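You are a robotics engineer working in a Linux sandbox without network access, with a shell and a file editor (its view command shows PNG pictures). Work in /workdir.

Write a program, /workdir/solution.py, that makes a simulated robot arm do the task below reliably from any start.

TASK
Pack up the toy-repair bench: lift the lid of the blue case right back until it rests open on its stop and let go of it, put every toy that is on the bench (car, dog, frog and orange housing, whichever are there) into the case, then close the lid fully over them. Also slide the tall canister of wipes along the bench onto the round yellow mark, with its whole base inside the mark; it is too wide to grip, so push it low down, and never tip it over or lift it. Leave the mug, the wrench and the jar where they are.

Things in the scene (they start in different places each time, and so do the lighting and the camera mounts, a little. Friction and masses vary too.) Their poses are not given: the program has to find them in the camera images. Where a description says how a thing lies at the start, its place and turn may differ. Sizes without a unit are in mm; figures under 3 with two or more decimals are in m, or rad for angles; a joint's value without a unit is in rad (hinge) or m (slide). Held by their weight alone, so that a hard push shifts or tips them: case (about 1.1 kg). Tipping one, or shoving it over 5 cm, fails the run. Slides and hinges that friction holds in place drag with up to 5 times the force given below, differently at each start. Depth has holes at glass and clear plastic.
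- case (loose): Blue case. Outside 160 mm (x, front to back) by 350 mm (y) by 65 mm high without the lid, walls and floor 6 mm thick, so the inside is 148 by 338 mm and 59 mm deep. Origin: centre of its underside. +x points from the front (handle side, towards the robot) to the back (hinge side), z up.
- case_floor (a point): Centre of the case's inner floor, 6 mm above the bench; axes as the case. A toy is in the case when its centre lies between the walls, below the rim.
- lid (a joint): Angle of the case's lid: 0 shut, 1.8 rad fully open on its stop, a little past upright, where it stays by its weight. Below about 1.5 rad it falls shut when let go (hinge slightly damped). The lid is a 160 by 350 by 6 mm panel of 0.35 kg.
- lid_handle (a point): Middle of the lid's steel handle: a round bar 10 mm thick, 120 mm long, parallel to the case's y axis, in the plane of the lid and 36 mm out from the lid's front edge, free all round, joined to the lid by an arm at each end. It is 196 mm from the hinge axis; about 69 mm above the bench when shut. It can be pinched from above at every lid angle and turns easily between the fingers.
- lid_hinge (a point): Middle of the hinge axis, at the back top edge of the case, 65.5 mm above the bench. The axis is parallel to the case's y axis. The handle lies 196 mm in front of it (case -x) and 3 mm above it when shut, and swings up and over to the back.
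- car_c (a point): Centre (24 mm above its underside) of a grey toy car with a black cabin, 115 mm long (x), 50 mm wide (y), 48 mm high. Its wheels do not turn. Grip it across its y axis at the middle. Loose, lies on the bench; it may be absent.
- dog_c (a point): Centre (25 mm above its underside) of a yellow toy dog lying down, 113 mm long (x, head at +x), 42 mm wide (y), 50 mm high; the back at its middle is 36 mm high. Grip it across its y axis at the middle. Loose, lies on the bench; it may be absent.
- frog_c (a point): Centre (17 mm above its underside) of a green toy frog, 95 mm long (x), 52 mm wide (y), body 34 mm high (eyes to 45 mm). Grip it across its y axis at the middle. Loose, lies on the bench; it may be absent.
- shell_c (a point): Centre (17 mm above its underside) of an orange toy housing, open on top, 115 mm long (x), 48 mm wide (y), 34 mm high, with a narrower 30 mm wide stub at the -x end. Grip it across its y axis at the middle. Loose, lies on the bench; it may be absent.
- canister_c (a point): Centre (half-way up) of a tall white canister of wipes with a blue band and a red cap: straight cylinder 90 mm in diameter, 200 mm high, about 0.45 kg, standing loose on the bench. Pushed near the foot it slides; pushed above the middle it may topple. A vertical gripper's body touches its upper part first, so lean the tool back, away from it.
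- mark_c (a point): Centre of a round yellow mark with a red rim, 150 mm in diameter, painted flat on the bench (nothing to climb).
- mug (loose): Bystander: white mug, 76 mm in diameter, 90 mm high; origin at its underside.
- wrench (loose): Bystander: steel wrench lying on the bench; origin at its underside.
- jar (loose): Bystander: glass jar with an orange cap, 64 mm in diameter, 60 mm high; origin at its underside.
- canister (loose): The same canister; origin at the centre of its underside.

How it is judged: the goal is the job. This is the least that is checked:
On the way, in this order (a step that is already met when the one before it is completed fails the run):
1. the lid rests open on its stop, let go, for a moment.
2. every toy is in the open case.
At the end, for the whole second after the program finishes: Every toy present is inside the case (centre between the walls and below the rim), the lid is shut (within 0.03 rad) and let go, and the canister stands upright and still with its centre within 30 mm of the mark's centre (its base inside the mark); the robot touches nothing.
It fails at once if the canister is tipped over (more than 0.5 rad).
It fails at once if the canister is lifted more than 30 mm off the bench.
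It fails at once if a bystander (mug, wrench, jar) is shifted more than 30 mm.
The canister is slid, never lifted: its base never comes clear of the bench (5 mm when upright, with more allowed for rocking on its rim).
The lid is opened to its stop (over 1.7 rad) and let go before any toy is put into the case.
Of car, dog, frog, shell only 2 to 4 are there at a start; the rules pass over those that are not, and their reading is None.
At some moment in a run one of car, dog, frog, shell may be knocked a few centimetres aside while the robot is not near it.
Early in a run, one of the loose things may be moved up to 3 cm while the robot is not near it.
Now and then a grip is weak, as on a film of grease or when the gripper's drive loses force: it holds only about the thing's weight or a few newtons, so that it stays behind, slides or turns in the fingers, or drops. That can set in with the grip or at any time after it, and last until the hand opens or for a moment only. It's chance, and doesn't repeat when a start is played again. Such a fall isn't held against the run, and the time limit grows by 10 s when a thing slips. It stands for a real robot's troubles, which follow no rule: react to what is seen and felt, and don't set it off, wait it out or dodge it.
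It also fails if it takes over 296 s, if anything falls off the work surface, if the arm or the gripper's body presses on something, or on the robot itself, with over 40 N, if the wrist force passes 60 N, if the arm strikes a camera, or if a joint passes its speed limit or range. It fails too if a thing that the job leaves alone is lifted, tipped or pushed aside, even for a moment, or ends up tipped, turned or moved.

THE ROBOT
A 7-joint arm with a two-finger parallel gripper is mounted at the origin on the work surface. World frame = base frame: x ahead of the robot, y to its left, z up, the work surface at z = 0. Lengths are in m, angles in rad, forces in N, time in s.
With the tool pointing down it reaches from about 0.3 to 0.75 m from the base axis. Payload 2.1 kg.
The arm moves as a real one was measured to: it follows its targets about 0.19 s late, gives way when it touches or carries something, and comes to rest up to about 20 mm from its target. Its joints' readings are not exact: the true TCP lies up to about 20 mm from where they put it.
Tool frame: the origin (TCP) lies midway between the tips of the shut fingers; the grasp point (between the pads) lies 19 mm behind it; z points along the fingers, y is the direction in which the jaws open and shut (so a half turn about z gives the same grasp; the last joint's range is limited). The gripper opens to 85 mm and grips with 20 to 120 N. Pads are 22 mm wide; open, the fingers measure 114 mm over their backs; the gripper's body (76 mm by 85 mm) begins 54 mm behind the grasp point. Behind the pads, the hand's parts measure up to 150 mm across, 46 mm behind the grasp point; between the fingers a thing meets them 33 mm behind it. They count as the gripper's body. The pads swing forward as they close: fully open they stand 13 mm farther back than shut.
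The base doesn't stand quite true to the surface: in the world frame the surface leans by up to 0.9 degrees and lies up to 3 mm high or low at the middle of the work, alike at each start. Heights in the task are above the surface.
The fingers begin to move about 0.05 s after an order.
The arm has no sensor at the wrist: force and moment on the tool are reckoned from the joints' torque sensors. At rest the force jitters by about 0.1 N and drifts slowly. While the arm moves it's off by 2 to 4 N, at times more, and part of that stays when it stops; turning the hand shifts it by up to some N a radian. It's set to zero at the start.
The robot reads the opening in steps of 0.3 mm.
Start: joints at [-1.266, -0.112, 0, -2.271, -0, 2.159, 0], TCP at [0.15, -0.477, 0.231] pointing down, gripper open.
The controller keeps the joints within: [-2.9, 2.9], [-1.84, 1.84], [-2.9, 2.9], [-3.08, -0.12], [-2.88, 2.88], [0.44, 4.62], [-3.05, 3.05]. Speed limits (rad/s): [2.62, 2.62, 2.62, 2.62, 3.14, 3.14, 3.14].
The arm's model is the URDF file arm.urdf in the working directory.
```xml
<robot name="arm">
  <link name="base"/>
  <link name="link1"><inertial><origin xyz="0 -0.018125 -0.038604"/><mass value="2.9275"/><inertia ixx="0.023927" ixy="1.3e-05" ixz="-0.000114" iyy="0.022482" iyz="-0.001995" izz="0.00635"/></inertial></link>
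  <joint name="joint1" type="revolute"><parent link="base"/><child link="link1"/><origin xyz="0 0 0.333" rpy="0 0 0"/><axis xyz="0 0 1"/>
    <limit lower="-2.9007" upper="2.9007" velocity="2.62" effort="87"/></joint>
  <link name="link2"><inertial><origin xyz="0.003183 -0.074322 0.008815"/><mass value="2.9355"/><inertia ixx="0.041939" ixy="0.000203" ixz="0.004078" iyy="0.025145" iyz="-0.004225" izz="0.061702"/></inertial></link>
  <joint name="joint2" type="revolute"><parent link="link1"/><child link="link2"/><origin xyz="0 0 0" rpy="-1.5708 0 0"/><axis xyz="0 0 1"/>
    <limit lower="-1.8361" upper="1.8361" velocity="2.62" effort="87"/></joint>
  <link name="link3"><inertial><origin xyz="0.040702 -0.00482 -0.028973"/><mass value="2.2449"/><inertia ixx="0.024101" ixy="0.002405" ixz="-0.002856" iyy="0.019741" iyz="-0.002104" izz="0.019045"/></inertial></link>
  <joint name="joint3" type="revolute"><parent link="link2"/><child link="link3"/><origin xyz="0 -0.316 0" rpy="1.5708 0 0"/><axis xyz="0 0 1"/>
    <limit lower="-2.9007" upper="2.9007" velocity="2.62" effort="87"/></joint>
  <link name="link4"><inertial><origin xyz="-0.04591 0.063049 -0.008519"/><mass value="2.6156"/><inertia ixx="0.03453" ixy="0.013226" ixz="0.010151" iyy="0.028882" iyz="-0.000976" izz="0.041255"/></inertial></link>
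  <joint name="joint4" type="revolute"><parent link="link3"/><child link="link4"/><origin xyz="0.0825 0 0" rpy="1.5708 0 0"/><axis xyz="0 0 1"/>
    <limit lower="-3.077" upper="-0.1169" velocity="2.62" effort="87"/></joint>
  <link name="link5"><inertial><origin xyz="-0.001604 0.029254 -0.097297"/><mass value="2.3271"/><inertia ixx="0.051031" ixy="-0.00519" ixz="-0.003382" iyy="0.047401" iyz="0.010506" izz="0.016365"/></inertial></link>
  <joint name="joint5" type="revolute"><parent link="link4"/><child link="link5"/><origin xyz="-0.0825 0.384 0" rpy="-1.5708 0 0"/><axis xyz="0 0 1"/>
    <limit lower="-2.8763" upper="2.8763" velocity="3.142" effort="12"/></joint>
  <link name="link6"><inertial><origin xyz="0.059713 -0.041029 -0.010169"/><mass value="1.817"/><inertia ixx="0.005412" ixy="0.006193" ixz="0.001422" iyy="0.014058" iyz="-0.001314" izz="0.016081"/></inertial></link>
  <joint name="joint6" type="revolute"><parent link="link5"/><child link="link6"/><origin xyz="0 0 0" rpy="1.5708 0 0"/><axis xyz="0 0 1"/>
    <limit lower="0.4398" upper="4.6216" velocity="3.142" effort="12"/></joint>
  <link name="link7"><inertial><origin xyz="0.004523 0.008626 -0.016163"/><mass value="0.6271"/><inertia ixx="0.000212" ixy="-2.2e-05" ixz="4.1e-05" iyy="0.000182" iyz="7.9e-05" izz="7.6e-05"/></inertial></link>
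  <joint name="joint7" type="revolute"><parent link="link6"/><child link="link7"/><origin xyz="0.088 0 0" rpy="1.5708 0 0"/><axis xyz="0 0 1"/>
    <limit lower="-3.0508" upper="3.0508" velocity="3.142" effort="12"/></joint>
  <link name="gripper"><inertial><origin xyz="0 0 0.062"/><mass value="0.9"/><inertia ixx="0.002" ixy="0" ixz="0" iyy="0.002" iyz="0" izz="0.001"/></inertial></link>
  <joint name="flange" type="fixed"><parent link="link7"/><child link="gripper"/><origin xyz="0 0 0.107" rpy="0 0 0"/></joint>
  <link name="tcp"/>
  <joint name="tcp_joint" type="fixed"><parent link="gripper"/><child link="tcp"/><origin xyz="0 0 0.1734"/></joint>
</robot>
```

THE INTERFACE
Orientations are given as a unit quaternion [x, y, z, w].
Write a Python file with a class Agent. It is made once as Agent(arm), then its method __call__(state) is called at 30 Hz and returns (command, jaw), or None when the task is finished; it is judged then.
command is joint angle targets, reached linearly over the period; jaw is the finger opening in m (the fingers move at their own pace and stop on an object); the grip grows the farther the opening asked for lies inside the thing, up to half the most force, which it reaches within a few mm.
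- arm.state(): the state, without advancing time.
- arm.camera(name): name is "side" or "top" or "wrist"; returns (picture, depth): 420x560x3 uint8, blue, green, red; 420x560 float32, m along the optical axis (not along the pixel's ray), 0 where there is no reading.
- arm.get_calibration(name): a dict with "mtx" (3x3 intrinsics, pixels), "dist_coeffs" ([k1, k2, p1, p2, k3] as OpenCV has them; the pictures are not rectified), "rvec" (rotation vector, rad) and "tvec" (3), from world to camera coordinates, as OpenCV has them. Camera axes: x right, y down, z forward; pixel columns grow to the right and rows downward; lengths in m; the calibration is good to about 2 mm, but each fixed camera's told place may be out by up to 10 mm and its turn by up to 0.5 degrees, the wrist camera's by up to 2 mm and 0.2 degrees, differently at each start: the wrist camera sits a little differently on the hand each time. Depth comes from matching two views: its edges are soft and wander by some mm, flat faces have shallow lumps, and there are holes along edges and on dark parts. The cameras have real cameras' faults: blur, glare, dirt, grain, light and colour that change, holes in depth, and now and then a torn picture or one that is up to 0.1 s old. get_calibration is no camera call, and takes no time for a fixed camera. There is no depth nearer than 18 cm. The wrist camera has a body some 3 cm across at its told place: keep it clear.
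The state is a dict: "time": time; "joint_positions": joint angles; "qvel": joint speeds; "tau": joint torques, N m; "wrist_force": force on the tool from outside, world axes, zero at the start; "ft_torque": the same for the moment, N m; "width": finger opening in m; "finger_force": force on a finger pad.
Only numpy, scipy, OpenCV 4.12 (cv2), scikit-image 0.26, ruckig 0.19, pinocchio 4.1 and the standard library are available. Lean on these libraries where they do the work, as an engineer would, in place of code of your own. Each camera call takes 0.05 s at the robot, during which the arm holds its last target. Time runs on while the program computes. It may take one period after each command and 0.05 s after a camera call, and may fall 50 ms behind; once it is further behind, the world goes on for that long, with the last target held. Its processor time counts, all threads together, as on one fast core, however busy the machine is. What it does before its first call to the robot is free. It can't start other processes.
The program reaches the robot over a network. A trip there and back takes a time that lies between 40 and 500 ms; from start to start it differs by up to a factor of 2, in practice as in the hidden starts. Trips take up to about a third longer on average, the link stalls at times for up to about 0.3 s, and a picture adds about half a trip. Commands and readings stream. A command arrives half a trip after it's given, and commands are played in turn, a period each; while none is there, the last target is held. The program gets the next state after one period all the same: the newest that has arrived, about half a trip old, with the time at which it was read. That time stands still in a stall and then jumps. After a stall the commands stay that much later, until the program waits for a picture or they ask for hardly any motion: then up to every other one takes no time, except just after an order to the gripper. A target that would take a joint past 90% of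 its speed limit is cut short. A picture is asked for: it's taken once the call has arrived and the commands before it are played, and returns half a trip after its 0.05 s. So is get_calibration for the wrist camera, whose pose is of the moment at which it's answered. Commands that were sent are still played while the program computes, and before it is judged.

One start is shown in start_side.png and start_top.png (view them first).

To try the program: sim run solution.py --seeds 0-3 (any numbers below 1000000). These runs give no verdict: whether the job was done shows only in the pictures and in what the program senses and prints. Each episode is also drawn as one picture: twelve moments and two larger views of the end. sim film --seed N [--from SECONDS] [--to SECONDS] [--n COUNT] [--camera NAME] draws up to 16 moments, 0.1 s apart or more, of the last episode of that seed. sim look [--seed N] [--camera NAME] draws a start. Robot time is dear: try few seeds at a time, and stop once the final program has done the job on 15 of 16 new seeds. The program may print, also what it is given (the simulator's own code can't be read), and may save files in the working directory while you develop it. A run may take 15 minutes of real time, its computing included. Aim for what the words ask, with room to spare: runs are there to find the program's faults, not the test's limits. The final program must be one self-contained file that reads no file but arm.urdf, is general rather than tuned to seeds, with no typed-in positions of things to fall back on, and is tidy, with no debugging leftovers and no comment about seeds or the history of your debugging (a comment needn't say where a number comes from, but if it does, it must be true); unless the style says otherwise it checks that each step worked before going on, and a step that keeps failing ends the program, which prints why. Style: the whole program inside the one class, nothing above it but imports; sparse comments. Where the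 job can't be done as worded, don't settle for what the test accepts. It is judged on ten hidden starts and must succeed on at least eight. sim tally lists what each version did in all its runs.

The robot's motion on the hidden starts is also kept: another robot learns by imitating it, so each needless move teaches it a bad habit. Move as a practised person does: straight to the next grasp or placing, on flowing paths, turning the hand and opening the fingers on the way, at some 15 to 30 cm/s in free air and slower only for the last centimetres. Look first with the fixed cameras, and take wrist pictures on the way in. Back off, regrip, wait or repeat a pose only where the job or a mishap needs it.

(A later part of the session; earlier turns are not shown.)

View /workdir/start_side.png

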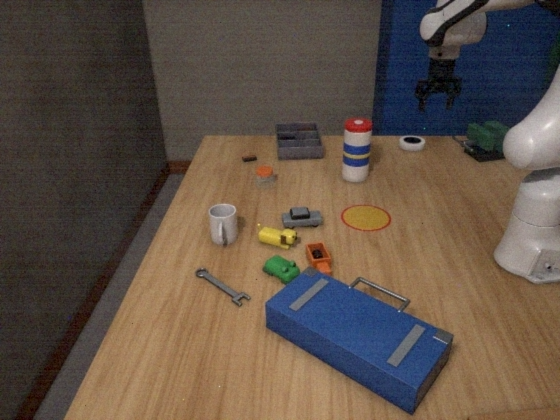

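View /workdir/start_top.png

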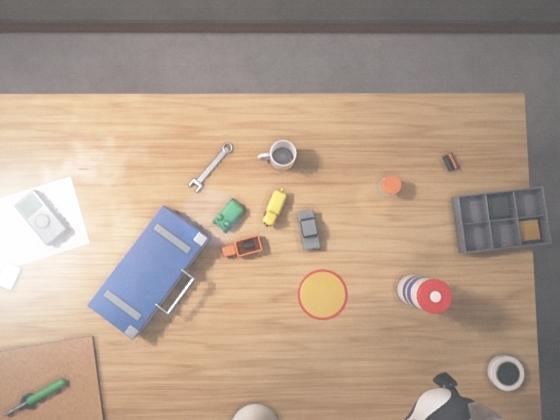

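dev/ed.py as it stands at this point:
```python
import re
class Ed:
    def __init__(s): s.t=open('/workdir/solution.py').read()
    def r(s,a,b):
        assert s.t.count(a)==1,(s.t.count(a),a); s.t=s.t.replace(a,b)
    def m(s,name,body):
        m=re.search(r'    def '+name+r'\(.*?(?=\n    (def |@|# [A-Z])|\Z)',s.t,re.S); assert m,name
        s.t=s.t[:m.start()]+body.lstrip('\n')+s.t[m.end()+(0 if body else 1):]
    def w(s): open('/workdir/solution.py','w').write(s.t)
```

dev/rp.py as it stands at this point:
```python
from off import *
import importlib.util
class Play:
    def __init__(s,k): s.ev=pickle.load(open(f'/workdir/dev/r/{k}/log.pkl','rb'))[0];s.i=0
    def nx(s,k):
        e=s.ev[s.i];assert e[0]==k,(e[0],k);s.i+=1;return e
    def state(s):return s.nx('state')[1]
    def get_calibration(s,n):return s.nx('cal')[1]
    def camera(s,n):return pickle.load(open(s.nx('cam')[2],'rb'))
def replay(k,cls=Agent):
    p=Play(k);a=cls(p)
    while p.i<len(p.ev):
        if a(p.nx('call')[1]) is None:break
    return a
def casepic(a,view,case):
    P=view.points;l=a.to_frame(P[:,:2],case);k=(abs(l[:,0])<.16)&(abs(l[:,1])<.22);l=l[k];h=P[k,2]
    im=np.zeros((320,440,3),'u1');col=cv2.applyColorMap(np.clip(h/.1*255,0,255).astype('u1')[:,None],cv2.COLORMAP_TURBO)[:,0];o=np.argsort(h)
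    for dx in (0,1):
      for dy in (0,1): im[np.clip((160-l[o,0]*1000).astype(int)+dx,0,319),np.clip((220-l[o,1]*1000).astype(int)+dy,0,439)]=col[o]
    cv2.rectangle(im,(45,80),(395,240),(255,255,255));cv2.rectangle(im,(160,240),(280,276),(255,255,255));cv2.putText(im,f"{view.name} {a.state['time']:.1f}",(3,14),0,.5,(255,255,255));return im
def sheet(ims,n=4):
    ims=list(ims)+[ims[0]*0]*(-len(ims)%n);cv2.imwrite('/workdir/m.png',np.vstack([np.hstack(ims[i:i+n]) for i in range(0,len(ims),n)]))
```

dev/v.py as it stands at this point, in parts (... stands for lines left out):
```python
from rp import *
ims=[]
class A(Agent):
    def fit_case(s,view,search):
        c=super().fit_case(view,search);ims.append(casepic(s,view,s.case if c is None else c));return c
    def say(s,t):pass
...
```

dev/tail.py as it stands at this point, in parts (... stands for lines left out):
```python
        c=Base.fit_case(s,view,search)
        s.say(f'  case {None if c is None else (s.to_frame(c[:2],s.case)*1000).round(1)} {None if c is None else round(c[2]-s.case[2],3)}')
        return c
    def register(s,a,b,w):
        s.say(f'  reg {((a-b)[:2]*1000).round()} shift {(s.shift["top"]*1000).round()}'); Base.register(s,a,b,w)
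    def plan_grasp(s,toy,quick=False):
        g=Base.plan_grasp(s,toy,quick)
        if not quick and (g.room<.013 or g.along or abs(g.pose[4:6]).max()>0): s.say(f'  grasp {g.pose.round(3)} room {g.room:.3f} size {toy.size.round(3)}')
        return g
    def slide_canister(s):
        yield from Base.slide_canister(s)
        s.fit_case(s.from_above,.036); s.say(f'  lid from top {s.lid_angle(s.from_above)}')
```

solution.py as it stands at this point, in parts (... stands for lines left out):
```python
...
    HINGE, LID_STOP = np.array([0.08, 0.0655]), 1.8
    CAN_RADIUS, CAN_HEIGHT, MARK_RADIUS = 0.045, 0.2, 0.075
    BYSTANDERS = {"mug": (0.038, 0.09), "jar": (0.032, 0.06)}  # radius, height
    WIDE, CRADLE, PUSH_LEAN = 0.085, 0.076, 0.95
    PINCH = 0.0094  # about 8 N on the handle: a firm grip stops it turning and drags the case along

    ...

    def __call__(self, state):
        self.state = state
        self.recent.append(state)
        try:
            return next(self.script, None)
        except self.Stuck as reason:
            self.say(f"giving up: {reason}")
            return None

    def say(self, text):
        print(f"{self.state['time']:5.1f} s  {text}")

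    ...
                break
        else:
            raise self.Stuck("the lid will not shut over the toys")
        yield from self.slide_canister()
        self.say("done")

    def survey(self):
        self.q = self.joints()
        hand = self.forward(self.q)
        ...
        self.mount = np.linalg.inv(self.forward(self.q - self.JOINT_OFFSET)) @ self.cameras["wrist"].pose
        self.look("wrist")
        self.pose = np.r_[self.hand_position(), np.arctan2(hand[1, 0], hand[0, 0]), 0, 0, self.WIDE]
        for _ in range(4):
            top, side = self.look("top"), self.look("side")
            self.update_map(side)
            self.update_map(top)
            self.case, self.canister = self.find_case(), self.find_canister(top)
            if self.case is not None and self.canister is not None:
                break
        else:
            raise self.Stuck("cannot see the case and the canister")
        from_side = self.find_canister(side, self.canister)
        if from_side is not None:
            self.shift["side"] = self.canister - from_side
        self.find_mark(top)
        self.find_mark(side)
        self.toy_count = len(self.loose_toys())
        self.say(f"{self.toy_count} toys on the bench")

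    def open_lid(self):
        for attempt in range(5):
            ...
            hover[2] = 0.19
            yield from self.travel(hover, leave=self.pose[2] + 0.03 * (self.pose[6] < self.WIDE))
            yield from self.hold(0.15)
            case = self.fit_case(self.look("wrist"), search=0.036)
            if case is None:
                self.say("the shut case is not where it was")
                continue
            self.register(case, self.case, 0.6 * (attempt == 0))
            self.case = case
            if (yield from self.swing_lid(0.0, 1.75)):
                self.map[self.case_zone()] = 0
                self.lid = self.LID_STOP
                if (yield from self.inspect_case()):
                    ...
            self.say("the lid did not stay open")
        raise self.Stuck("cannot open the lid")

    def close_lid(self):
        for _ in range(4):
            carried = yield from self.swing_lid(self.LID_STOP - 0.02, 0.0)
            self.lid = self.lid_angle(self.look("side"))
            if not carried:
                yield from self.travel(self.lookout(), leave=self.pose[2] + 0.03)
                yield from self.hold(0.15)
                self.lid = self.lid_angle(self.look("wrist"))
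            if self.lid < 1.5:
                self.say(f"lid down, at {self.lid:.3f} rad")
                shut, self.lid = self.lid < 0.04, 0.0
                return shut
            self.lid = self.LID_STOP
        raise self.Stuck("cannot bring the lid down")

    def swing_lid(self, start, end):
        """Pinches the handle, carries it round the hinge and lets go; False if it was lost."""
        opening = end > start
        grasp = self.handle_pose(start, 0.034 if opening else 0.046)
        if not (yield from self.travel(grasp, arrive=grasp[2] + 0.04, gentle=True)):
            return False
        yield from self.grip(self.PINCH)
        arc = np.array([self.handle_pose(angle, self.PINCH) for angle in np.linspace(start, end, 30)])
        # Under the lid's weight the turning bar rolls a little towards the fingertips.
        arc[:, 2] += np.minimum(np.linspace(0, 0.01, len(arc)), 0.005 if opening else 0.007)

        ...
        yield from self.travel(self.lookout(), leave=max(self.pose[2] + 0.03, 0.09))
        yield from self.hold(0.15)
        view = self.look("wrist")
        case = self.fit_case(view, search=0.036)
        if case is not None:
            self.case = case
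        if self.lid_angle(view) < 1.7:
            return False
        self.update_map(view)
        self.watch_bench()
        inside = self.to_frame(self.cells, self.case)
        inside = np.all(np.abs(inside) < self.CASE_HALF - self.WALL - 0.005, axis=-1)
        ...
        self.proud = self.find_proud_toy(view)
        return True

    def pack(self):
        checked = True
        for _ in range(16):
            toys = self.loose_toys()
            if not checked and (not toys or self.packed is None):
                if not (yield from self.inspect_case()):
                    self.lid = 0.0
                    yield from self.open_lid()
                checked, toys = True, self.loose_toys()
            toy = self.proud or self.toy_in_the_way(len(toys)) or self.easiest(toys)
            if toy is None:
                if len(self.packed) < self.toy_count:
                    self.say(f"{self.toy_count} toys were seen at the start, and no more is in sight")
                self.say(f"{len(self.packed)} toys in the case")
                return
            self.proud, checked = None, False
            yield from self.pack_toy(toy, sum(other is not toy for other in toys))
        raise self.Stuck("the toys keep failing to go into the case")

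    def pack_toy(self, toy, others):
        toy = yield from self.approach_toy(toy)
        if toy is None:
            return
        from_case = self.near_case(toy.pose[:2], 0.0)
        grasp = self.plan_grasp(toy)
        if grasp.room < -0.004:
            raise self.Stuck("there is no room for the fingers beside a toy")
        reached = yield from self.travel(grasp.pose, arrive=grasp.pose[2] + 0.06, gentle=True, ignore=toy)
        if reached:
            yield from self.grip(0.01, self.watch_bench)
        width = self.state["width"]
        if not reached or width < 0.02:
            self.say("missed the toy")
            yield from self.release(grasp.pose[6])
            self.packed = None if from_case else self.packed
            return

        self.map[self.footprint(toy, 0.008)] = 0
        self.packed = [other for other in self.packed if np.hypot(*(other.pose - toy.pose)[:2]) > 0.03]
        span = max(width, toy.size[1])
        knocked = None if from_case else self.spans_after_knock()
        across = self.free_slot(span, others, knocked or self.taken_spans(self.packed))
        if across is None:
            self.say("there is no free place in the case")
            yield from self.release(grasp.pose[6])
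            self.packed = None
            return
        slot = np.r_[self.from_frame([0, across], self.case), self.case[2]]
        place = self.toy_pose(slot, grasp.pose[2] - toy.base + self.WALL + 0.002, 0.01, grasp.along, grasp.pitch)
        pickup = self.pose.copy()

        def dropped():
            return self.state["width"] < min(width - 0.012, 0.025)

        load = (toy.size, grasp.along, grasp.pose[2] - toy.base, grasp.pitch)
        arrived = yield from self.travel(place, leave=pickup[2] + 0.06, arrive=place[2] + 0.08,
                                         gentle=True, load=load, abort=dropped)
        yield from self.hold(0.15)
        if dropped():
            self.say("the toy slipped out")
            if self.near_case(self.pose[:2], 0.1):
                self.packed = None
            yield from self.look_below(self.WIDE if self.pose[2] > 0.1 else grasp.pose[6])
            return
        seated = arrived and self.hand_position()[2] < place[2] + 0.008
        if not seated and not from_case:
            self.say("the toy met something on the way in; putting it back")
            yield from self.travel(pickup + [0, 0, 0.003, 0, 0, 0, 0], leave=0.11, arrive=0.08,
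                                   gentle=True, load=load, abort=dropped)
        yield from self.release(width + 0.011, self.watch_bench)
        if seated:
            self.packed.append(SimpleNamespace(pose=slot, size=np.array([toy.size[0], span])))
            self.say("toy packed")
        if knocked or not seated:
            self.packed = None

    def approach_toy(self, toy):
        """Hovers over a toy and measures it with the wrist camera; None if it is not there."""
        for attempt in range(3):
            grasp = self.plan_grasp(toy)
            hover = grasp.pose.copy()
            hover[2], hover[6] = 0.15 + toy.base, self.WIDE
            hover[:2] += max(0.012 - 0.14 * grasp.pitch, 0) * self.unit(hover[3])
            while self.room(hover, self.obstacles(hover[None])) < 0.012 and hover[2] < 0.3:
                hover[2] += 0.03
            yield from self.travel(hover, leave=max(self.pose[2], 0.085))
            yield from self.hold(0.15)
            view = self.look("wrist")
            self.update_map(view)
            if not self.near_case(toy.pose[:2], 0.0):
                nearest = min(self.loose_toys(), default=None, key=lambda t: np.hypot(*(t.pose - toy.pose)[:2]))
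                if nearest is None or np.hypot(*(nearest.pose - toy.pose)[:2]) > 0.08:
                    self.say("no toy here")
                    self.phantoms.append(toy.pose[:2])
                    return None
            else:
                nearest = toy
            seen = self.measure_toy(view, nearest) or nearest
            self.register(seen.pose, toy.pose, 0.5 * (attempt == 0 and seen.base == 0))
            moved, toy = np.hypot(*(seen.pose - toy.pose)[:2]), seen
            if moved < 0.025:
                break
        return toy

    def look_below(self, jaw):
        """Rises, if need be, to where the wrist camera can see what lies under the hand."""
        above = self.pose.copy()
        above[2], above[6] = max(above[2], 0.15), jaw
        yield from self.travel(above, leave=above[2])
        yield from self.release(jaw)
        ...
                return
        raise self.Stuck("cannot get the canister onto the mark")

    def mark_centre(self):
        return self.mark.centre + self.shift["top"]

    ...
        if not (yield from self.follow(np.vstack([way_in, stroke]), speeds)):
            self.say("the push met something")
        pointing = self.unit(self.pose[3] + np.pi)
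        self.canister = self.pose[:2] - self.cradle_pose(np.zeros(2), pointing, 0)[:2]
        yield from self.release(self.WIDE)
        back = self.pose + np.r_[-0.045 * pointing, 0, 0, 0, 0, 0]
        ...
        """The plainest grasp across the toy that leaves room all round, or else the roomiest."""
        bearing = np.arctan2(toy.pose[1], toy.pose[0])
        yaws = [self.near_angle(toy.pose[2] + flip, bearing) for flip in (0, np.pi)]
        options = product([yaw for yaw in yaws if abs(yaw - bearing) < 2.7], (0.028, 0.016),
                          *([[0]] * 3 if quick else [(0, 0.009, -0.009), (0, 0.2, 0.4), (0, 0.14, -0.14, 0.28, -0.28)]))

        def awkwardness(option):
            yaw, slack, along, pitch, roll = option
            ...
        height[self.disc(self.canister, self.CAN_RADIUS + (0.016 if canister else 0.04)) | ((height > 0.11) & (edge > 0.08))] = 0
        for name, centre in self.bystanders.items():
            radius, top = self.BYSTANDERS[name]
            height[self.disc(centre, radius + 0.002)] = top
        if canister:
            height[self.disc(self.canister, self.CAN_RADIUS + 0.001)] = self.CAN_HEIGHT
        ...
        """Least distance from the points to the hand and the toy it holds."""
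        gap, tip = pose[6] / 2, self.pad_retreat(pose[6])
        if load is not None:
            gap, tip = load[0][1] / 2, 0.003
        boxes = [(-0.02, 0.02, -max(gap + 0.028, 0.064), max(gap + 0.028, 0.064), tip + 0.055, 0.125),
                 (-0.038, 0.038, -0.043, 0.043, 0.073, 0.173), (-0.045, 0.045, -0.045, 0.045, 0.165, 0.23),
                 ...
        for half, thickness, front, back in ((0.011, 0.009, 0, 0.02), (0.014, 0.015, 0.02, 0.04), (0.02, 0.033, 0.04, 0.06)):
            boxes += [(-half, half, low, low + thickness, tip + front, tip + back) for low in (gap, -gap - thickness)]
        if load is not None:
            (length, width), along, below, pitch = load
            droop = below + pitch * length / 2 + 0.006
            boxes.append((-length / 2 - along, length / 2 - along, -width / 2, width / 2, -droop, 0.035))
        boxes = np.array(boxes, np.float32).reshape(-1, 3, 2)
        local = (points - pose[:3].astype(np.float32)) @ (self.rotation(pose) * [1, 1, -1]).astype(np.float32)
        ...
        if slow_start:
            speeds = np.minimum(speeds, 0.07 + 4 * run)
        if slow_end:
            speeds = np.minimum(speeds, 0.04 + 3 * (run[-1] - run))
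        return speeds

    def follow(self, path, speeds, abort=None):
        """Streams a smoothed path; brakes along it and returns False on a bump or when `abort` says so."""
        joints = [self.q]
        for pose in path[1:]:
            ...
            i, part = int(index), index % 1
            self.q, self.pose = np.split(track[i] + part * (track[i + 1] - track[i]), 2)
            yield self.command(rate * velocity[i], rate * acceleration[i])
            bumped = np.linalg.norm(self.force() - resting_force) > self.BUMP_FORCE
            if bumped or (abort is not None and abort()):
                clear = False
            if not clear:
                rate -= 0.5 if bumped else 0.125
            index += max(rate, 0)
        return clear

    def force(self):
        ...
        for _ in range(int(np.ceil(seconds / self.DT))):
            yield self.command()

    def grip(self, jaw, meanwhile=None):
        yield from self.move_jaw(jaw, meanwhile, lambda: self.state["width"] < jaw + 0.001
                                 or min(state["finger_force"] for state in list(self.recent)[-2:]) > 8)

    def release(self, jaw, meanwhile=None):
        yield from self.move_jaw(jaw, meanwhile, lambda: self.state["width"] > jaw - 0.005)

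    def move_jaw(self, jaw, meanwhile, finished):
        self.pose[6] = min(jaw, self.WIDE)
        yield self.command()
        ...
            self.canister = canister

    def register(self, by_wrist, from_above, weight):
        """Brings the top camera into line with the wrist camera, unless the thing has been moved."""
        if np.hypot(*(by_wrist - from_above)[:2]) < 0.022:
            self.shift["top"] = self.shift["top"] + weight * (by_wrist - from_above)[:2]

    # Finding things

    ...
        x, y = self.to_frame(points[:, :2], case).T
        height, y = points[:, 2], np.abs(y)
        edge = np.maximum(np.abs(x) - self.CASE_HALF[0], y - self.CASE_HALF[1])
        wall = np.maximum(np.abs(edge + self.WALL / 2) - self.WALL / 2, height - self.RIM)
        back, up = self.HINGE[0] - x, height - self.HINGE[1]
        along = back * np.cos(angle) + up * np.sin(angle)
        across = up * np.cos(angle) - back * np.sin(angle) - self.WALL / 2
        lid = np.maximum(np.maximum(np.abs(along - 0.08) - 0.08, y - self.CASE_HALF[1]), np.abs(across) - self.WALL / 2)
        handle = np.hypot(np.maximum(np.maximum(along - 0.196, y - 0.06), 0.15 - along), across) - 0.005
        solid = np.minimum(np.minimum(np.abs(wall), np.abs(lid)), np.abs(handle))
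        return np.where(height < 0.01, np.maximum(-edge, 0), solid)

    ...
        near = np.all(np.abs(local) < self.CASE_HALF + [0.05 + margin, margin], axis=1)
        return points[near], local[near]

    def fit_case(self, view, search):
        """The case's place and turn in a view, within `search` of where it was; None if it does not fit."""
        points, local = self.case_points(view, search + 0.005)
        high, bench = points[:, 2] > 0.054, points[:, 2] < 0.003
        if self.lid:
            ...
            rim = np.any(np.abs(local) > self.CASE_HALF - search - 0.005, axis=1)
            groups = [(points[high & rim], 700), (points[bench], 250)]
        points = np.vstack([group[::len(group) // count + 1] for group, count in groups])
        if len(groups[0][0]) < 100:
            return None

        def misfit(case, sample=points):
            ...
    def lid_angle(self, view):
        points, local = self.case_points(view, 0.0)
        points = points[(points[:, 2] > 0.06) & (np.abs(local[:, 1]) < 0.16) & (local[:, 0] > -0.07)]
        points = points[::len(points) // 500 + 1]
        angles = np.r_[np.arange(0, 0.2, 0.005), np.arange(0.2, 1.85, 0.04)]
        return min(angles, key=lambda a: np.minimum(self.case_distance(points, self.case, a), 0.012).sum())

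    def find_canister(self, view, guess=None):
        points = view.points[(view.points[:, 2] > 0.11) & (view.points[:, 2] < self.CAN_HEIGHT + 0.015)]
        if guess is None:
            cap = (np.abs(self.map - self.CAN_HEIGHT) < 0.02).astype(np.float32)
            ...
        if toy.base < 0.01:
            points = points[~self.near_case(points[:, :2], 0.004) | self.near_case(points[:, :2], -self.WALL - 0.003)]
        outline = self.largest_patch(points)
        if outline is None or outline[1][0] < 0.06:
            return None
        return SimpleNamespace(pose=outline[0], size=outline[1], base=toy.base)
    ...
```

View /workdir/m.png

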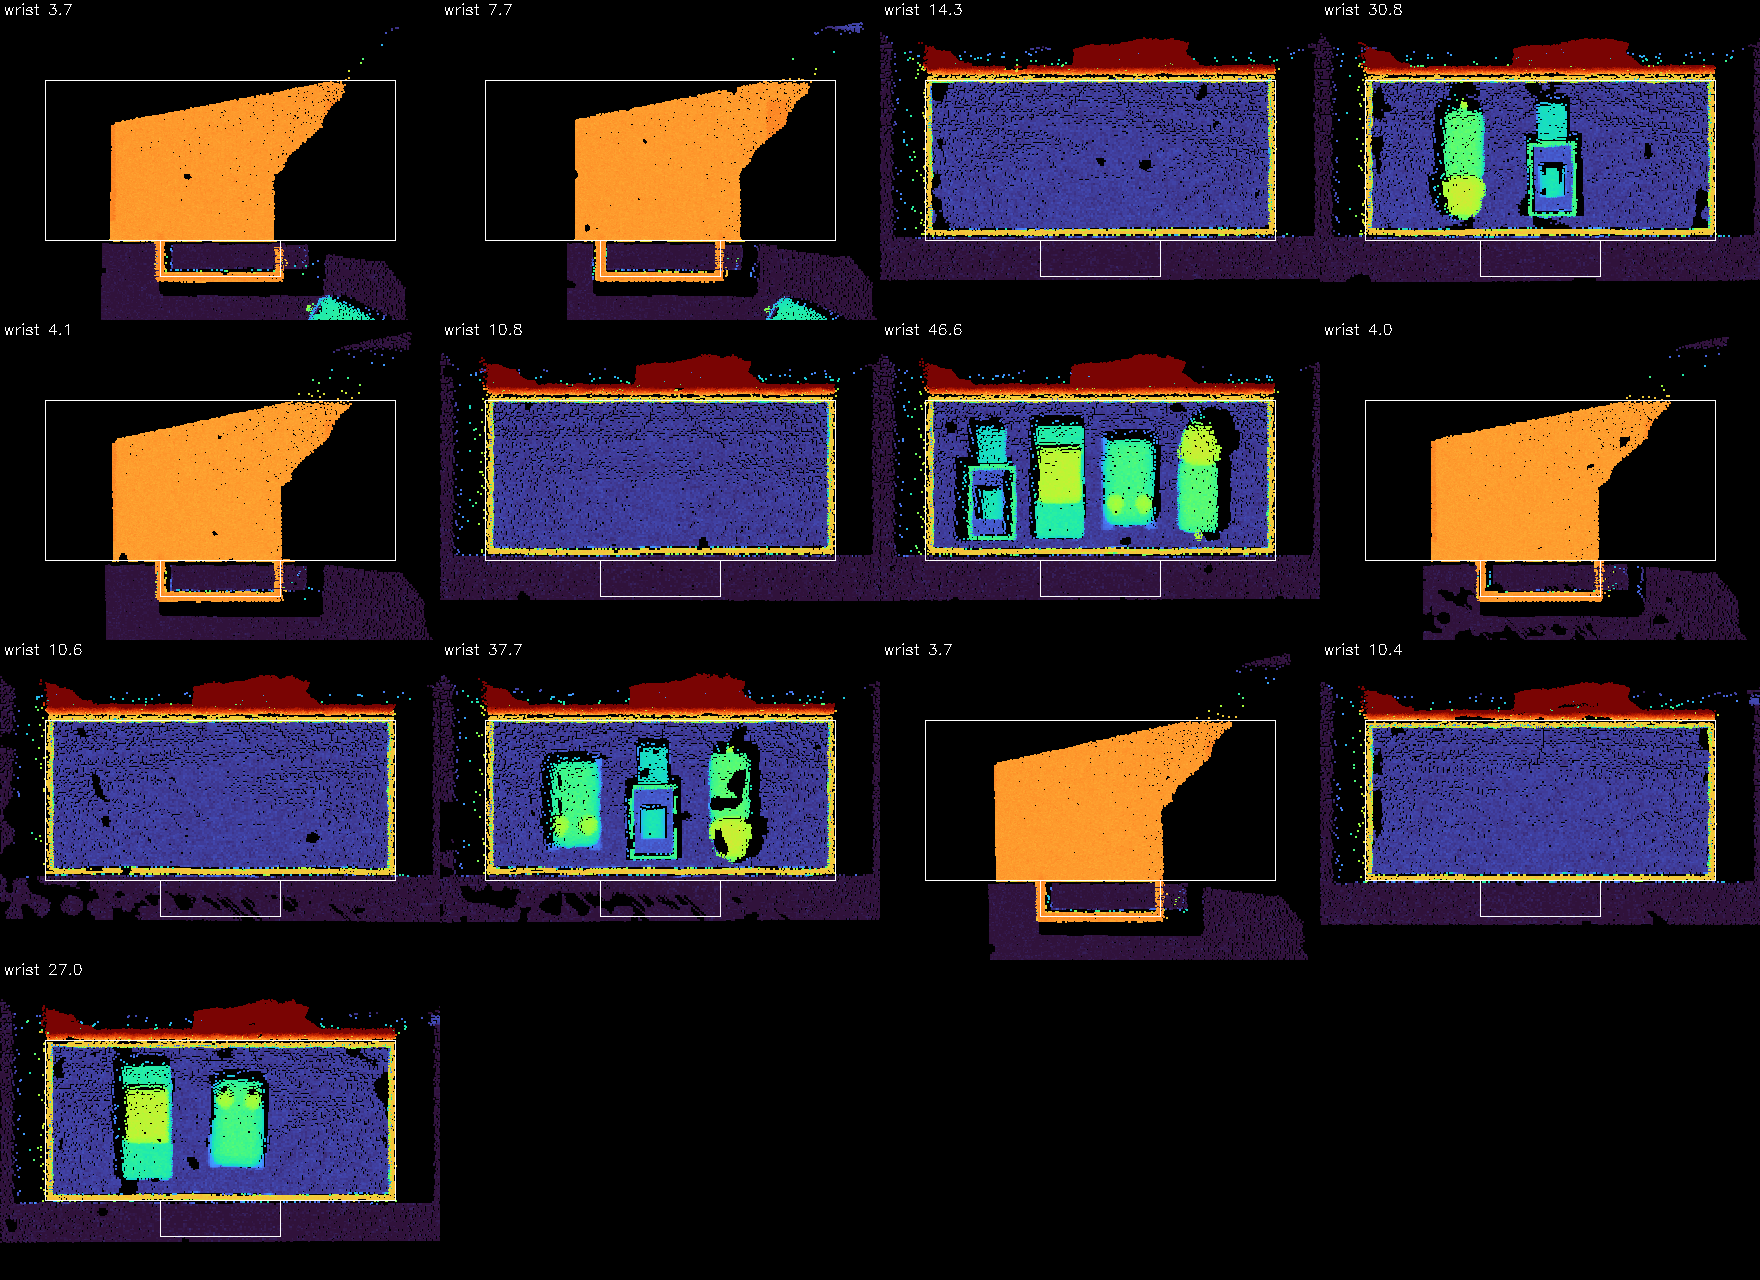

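```bash
cd /workdir/dev; python3 - <<'E'
from ed import *
e=Ed()
e.r("        self.recent.append(state)\n","""        if not self.recent or state["time"] > self.recent[-1]["time"]:
            self.recent.append(state)
""")
e.r('''        wall = np.maximum(np.abs(edge + self.WALL / 2) - self.WALL / 2, height - self.RIM)
''','''        wall = np.maximum(np.abs(edge + self.WALL / 2), height - self.RIM)
''')
e.r('''        lid = np.maximum(np.maximum(np.abs(along - 0.08) - 0.08, y - self.CASE_HALF[1]), np.abs(across) - self.WALL / 2)
''','''        face = self.WALL / 2 if angle < 1 else -self.WALL / 2
        lid = np.maximum(np.maximum(np.abs(along - 0.08) - 0.08, y - self.CASE_HALF[1]), np.abs(across - face))
''')
e.r("np.minimum(np.minimum(np.abs(wall), np.abs(lid)), np.abs(handle))","np.minimum(np.minimum(wall, lid), np.abs(handle))")
e.r('''        points = points[::len(points) // 500 + 1]
        angles''','''        if len(points) < 100:
            return np.inf
        points = points[::len(points) // 500 + 1]
        angles''')
e.r('''        yield from self.slide_canister()
        self.say("done")''','''        yield from self.slide_canister()
        if self.pose[2] < 0.09:
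            yield from self.travel(self.pose + [0, 0, 0.08, 0, 0, 0, 0])
        self.say("done")''')
e.r('''            if (yield from self.swing_lid(0.0, 1.75)):
''','''            carried = yield from self.swing_lid(0.0, 1.75)
            if carried or self.pose[2] > 0.22:
''')
e.m('close_lid','''
    def close_lid(self):
        """Returns False if the lid came to rest on something."""
        for _ in range(4):
            carried = yield from self.swing_lid(self.LID_STOP - 0.02, 0.0)
            angle = self.lid_angle(self.look("side")) if carried else np.inf
            if angle > 0.022:
                yield from self.travel(self.lookout(), leave=self.pose[2] + 0.03)
                yield from self.hold(0.15)
                view = self.look("wrist")
                angle = self.lid_angle(view)
                self.lid = self.LID_STOP if angle > 1.5 else 0.0
                self.refit_case(view)
            if angle < 1.5:
                self.say(f"lid down, at {angle:.3f} rad")
                self.lid = 0.0
                return angle < 0.028
        raise self.Stuck("cannot bring the lid down")
''')
e.r('''        case = self.fit_case(view, search=0.036)
        if case is not None:
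            self.case = case
        if self.lid_angle''','''        self.refit_case(view)
        if self.lid_angle''')
e.r('''            case = self.fit_case(self.look("wrist"), search=0.036)
            if case is None:
                self.say("the shut case is not where it was")
                continue
            self.register(case, self.case, 0.6 * (attempt == 0))
            self.case = case
''','''            expected = self.case
            if not self.refit_case(self.look("wrist")):
                self.say("the shut case is not where it was")
                continue
            self.register(self.case, expected, 0.6 * (attempt == 0))
''')
e.r('''    def fit_case(self, view, search):
        """The case's place and turn in a view, within `search` of where it was; None if it does not fit."""
''','''    def refit_case(self, view, search=0.036):
        """Fits the case's place and turn to a view, within `search` of where it was; False if it does not fit."""
''')
e.r('''        if len(groups[0][0]) < 100:
            return None''','''        if len(groups[0][0]) < 100:
            return False''')
e.r('''< 0.6:
            return None
        return case''','''< 0.6:
            return False
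        self.case = case
        return True''')
a=e.t.index("    def pack(self)");b=e.t.index("    def approach_toy")
e.t=e.t[:a]+'''    def pack(self):
        checked = True
        for _ in range(16):
            toys = self.loose_toys()
            if not checked and (not toys or self.packed is None):
                if not (yield from self.inspect_case()):
                    self.lid = 0.0
                    yield from self.open_lid()
                checked, toys = True, self.loose_toys()
            if not toys and len(self.packed) < self.toy_count:
                self.update_map(self.look("side"))
                toys = self.loose_toys()
            toy = self.proud or self.toy_in_the_way(len(toys)) or self.easiest(toys)
            if toy is None:
                self.say(f"{len(self.packed)} toys in the case, none in sight on the bench")
                return
            self.proud, checked = None, False
            toy = yield from self.approach_toy(toy)
            load = toy and (yield from self.pick(toy))
            if load and self.near_case(toy.pose[:2], 0.0):
                yield from self.set_aside(load)
            elif load:
                yield from self.put_in_case(load, max(len(toys) - 1, 0))
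        raise self.Stuck("the toys keep failing to go into the case")

    def pick(self, toy):
        """Grips a toy and returns how it lies in the hand, or None."""
        grasp = self.plan_grasp(toy)
        if grasp.room < -0.004:
            if np.hypot(*(toy.pose[:2] - self.canister)) > 0.16 or self.canister_miss() < self.ON_MARK:
                raise self.Stuck("there is no room for the fingers beside a toy")
            self.say("the canister is in the way of a toy")
            yield from self.slide_canister()
            return None
        reached = yield from self.travel(grasp.pose, arrive=grasp.pose[2] + 0.06, gentle=True, ignore=toy)
        if reached:
            yield from self.grip(0.01, self.watch_bench)
        if not reached or self.state["width"] < 0.02:
            self.say("missed the toy")
            yield from self.recover(grasp.pose[6])
            return None
        self.map[self.footprint(toy, 0.008)] = 0
        return SimpleNamespace(size=np.maximum(toy.size, self.state["width"]), width=self.state["width"],
                               along=grasp.along, pitch=grasp.pitch, below=grasp.pose[2] - toy.base)

    def put_in_case(self, load, others):
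        knocked = self.spans_after_knock()
        across = self.free_slot(load.size[1], others, knocked or self.taken_spans(self.packed))
        if across is None:
            self.say("there is no free place in the case")
            yield from self.release(load.width + 0.011)
            self.packed = None
            return
        slot = np.r_[self.from_frame([0, across], self.case), self.case[2]]
        short = yield from self.carry(load, slot, self.WALL)
        if short is None:
            return
        if short > 0.02:
            self.say("the toy met something on the way in")
            yield from self.set_aside(load)
            return
        yield from self.release(load.width + 0.011, self.watch_bench)
        self.say("toy packed")
        self.packed.append(SimpleNamespace(pose=slot, size=load.size))
        if knocked or short > 0.007:
            self.packed = None

    def set_aside(self, load):
        """Lays the held toy on the nearest free patch of bench, from where it can be gripped afresh."""
        taken = (self.map > 0.0085) | self.case_zone() | self.disc(self.canister, 0.08)
        clearance = ndimage.distance_transform_edt(~taken) * self.CELL
        clearance *= self.in_workspace(self.cells, 0.65) & ~self.in_workspace(self.cells, 0.36)
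        score = np.minimum(clearance, 0.1) - 0.02 * np.linalg.norm(self.cells - self.pose[:2], axis=-1)
        spot = self.cells[np.unravel_index(score.argmax(), self.MAP_SHAPE)]
        self.packed = None
        if (yield from self.carry(load, np.r_[spot, self.case[2]], 0.0)) is not None:
            yield from self.release(load.width + 0.02)
            self.map[self.footprint(SimpleNamespace(pose=np.r_[spot, self.case[2]], size=load.size), 0)] = 0.035
            self.say("toy set aside")

    def carry(self, load, target, floor):
        """Carries the toy down onto `target`; returns how far short it stopped, or None if it slipped out."""
        def dropped():
            return self.state["width"] < min(load.width - 0.012, 0.025)

        goal = self.toy_pose(target, load.below + floor + 0.002, 0.01, load.along, load.pitch)
        leave = max(self.pose[2] + 0.03, load.below + (0.085 if self.near_case(self.pose[:2], 0.0) else 0.06))
        yield from self.travel(goal, leave, goal[2] + 0.08, gentle=True, load=load, abort=dropped)
        yield from self.hold(0.1)
        if dropped():
            self.say("the toy slipped out")
            yield from self.recover(load.size[1] + 0.011)
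            return None
        return np.linalg.norm(self.hand_position() - goal[:3])

    def recover(self, jaw):
        """Opens the empty hand, rises to where the wrist camera sees what is below, and looks."""
        yield from self.release(jaw)
        above = self.pose.copy()
        above[2], above[6] = max(above[2], 0.15), self.WIDE
        yield from self.travel(above, leave=0.09)
        yield from self.hold(0.15)
        self.watch_bench()
        self.update_map(self.look("wrist"))
        if self.near_case(self.pose[:2], 0.1):
            self.packed = None

'''+e.t[b:]
e.m('look_below','')
e.r("        if outline is None or outline[1][0] < 0.06:","        if outline is None or outline[1][0] < max(toy.size[0] - 0.024, 0.06):")
e.r("gap, tip = load[0][1] / 2, 0.003","gap, tip = load.width / 2, self.pad_retreat(load.width)")
e.r('''            (length, width), along, below, pitch = load
            droop = below + pitch * length / 2 + 0.006
            boxes.append((-length / 2 - along, length / 2 - along, -width / 2, width / 2, -droop, 0.035))''','''            length, width = load.size / 2
            droop = load.below + load.pitch * length + 0.006
            boxes.append((-length - load.along, length - load.along, -width, width, -droop, 0.035))''')
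e.r('''        options = product([yaw for yaw in yaws if abs(yaw - bearing) < 2.7], (0.028, 0.016),
                          *([[0]] * 3 if quick else [(0, 0.009, -0.009), (0, 0.2, 0.4), (0, 0.14, -0.14, 0.28, -0.28)]))
''','''        alongs = [along for along in (0, 0.009, -0.009, -0.02, -0.032) if -along < toy.size[0] / 2 - 0.018]
        twists = [[0]] * 3 if quick else [alongs, (0, 0.2, 0.4), (0, 0.14, -0.14, 0.28, -0.28)]
        options = product([yaw for yaw in yaws if abs(yaw - bearing) < 2.7], (0.028, 0.016), *twists)
''')
e.r("self.disc(centre, radius + 0.002)","self.disc(centre, radius + 0.004)")
e.r("0.04 + 3 * (run[-1] - run)","0.045 + 2.2 * (run[-1] - run)")
e.r('''            bumped = np.linalg.norm(self.force() - resting_force) > self.BUMP_FORCE
            if bumped or (abort is not None and abort()):
                clear = False
            if not clear:
                rate -= 0.5 if bumped else 0.125
            index += max(rate, 0)
''','''            if np.linalg.norm(self.force() - resting_force) > self.BUMP_FORCE:
                reached = np.linalg.norm(track[:i + 1, 7:10] - self.hand_position(), axis=1).argmin()
                self.q, self.pose = np.split(track[reached], 2)
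                yield from self.hold(0.3)
                return False
            clear = clear and not (abort is not None and abort())
            rate -= 0 if clear else 0.125
            index += rate
''')
e.r("brakes along it and returns False on a bump or when `abort` says so.","False if it had to yield to a bump, or to brake because `abort` said so.")
e.m('grip','''
    def grip(self, jaw, meanwhile=None):
        def closed():
            return (all(state["finger_force"] > 3 for state in list(self.recent)[-2:])
                    or all(state["width"] < jaw + 0.001 for state in self.recent))

        yield from self.move_jaw(jaw, meanwhile, closed)
''')
a=e.t.index("        for _ in range(4):\n            if np.hypot(*(self.canister - self.mark_centre()))");b=e.t.index("    def mark_centre")
e.t=e.t[:a]+'''        for _ in range(4):
            if self.canister_miss() > self.ON_MARK:
                yield from self.push()
            sightings = (self.find_canister(self.look(name), self.canister) for name in ("wrist", "top", "side"))
            seen = next((centre for centre in sightings if centre is not None), None)
            if seen is None:
                raise self.Stuck("cannot see the canister standing")
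            self.canister = seen
            self.say(f"canister {1000 * self.canister_miss():.0f} mm from the mark's centre")
            if self.canister_miss() <= self.ON_MARK:
                return
        raise self.Stuck("cannot get the canister onto the mark")

    def canister_miss(self):
        return np.inf if self.mark is None else np.hypot(*(self.canister - self.mark_centre()))

'''+e.t[b:]
e.r("    WIDE, CRADLE,","    ON_MARK = 0.018\n    WIDE, CRADLE,")
e.r("        points = view.points[(view.points[:, 2] > 0.11) &","        lowest = 0.03 if view.name == \"wrist\" else 0.11\n        points = view.points[(view.points[:, 2] > lowest) &")
e.r('''            self.shift["top"] = self.shift["top"] + weight * (by_wrist - from_above)[:2]
''','''            for name in self.shift:
                self.shift[name] += weight * (by_wrist - from_above)[:2]
''')
e.r("Brings the top camera into line","Brings the fixed cameras into line")
e.r('''        self.canister = self.pose[:2] - self.cradle''','''        self.map[self.disc(self.canister, self.CAN_RADIUS + 0.02)] = 0
        self.canister = self.pose[:2] - self.cradle''')
e.w()
s=open('tail.py').read()
a=s.index("    def fit_case");b=s.index("    def register")
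s=s[:a]+'''    def refit_case(s,view,search=.036):
        b=s.case; c=Base.refit_case(s,view,search)
        s.say(f'  case {c} {(s.to_frame(s.case[:2],b)*1000).round(1)} {round(s.case[2]-b[2],3)}')
        return c
'''+s[b:s.index("    def slide_canister")]
open('tail.py','w').write(s)
E
cat > v.py <<'E'
from rp import *
ims=[]
for k,n in [('760931',(3,4)),('428450',(3,4)),('545516',(3,4)),('658221',(3,4))]:
    ev=Play(k).ev;p=Play(k);a=Agent(p);a.state=p.nx('call')[1];a.survey();c=0
    for i,e in enumerate(ev):
        if i>p.i-1 and e[0]=='cam' and e[1]=='wrist' and c<(3 if k=='760931' else 2):
            p.i=i;v=a.look('wrist');ang=a.lid_angle(v);a.lid=1.8 if ang>1 else 0;b=a.case;print(k,ang,a.refit_case(v),a.to_frame(a.case[:2],b));ims.append(casepic(a,v,a.case));c+=1
sheet(ims)
E
python3 v.py
```

View /workdir/m.png

```text
  0.5 s  2 toys on the bench
760931 0.005 True [ 0.003  -0.0028]
760931 0.0 True [0.0022 0.0171]
760931 1.8400000000000003 True [ 0.0038 -0.0002]
  0.6 s  4 toys on the bench
428450 0.0 True [-0.0029  0.0001]
428450 1.8400000000000003 True [0.0042 0.0019]
  0.4 s  3 toys on the bench
545516 0.0 True [-0.0025  0.0003]
545516 1.8400000000000003 True [0.0046 0.0008]
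  0.4 s  2 toys on the bench
658221 0.0 True [ 0.0013 -0.0002]
658221 1.8400000000000003 True [0.0036 0.0003]
```

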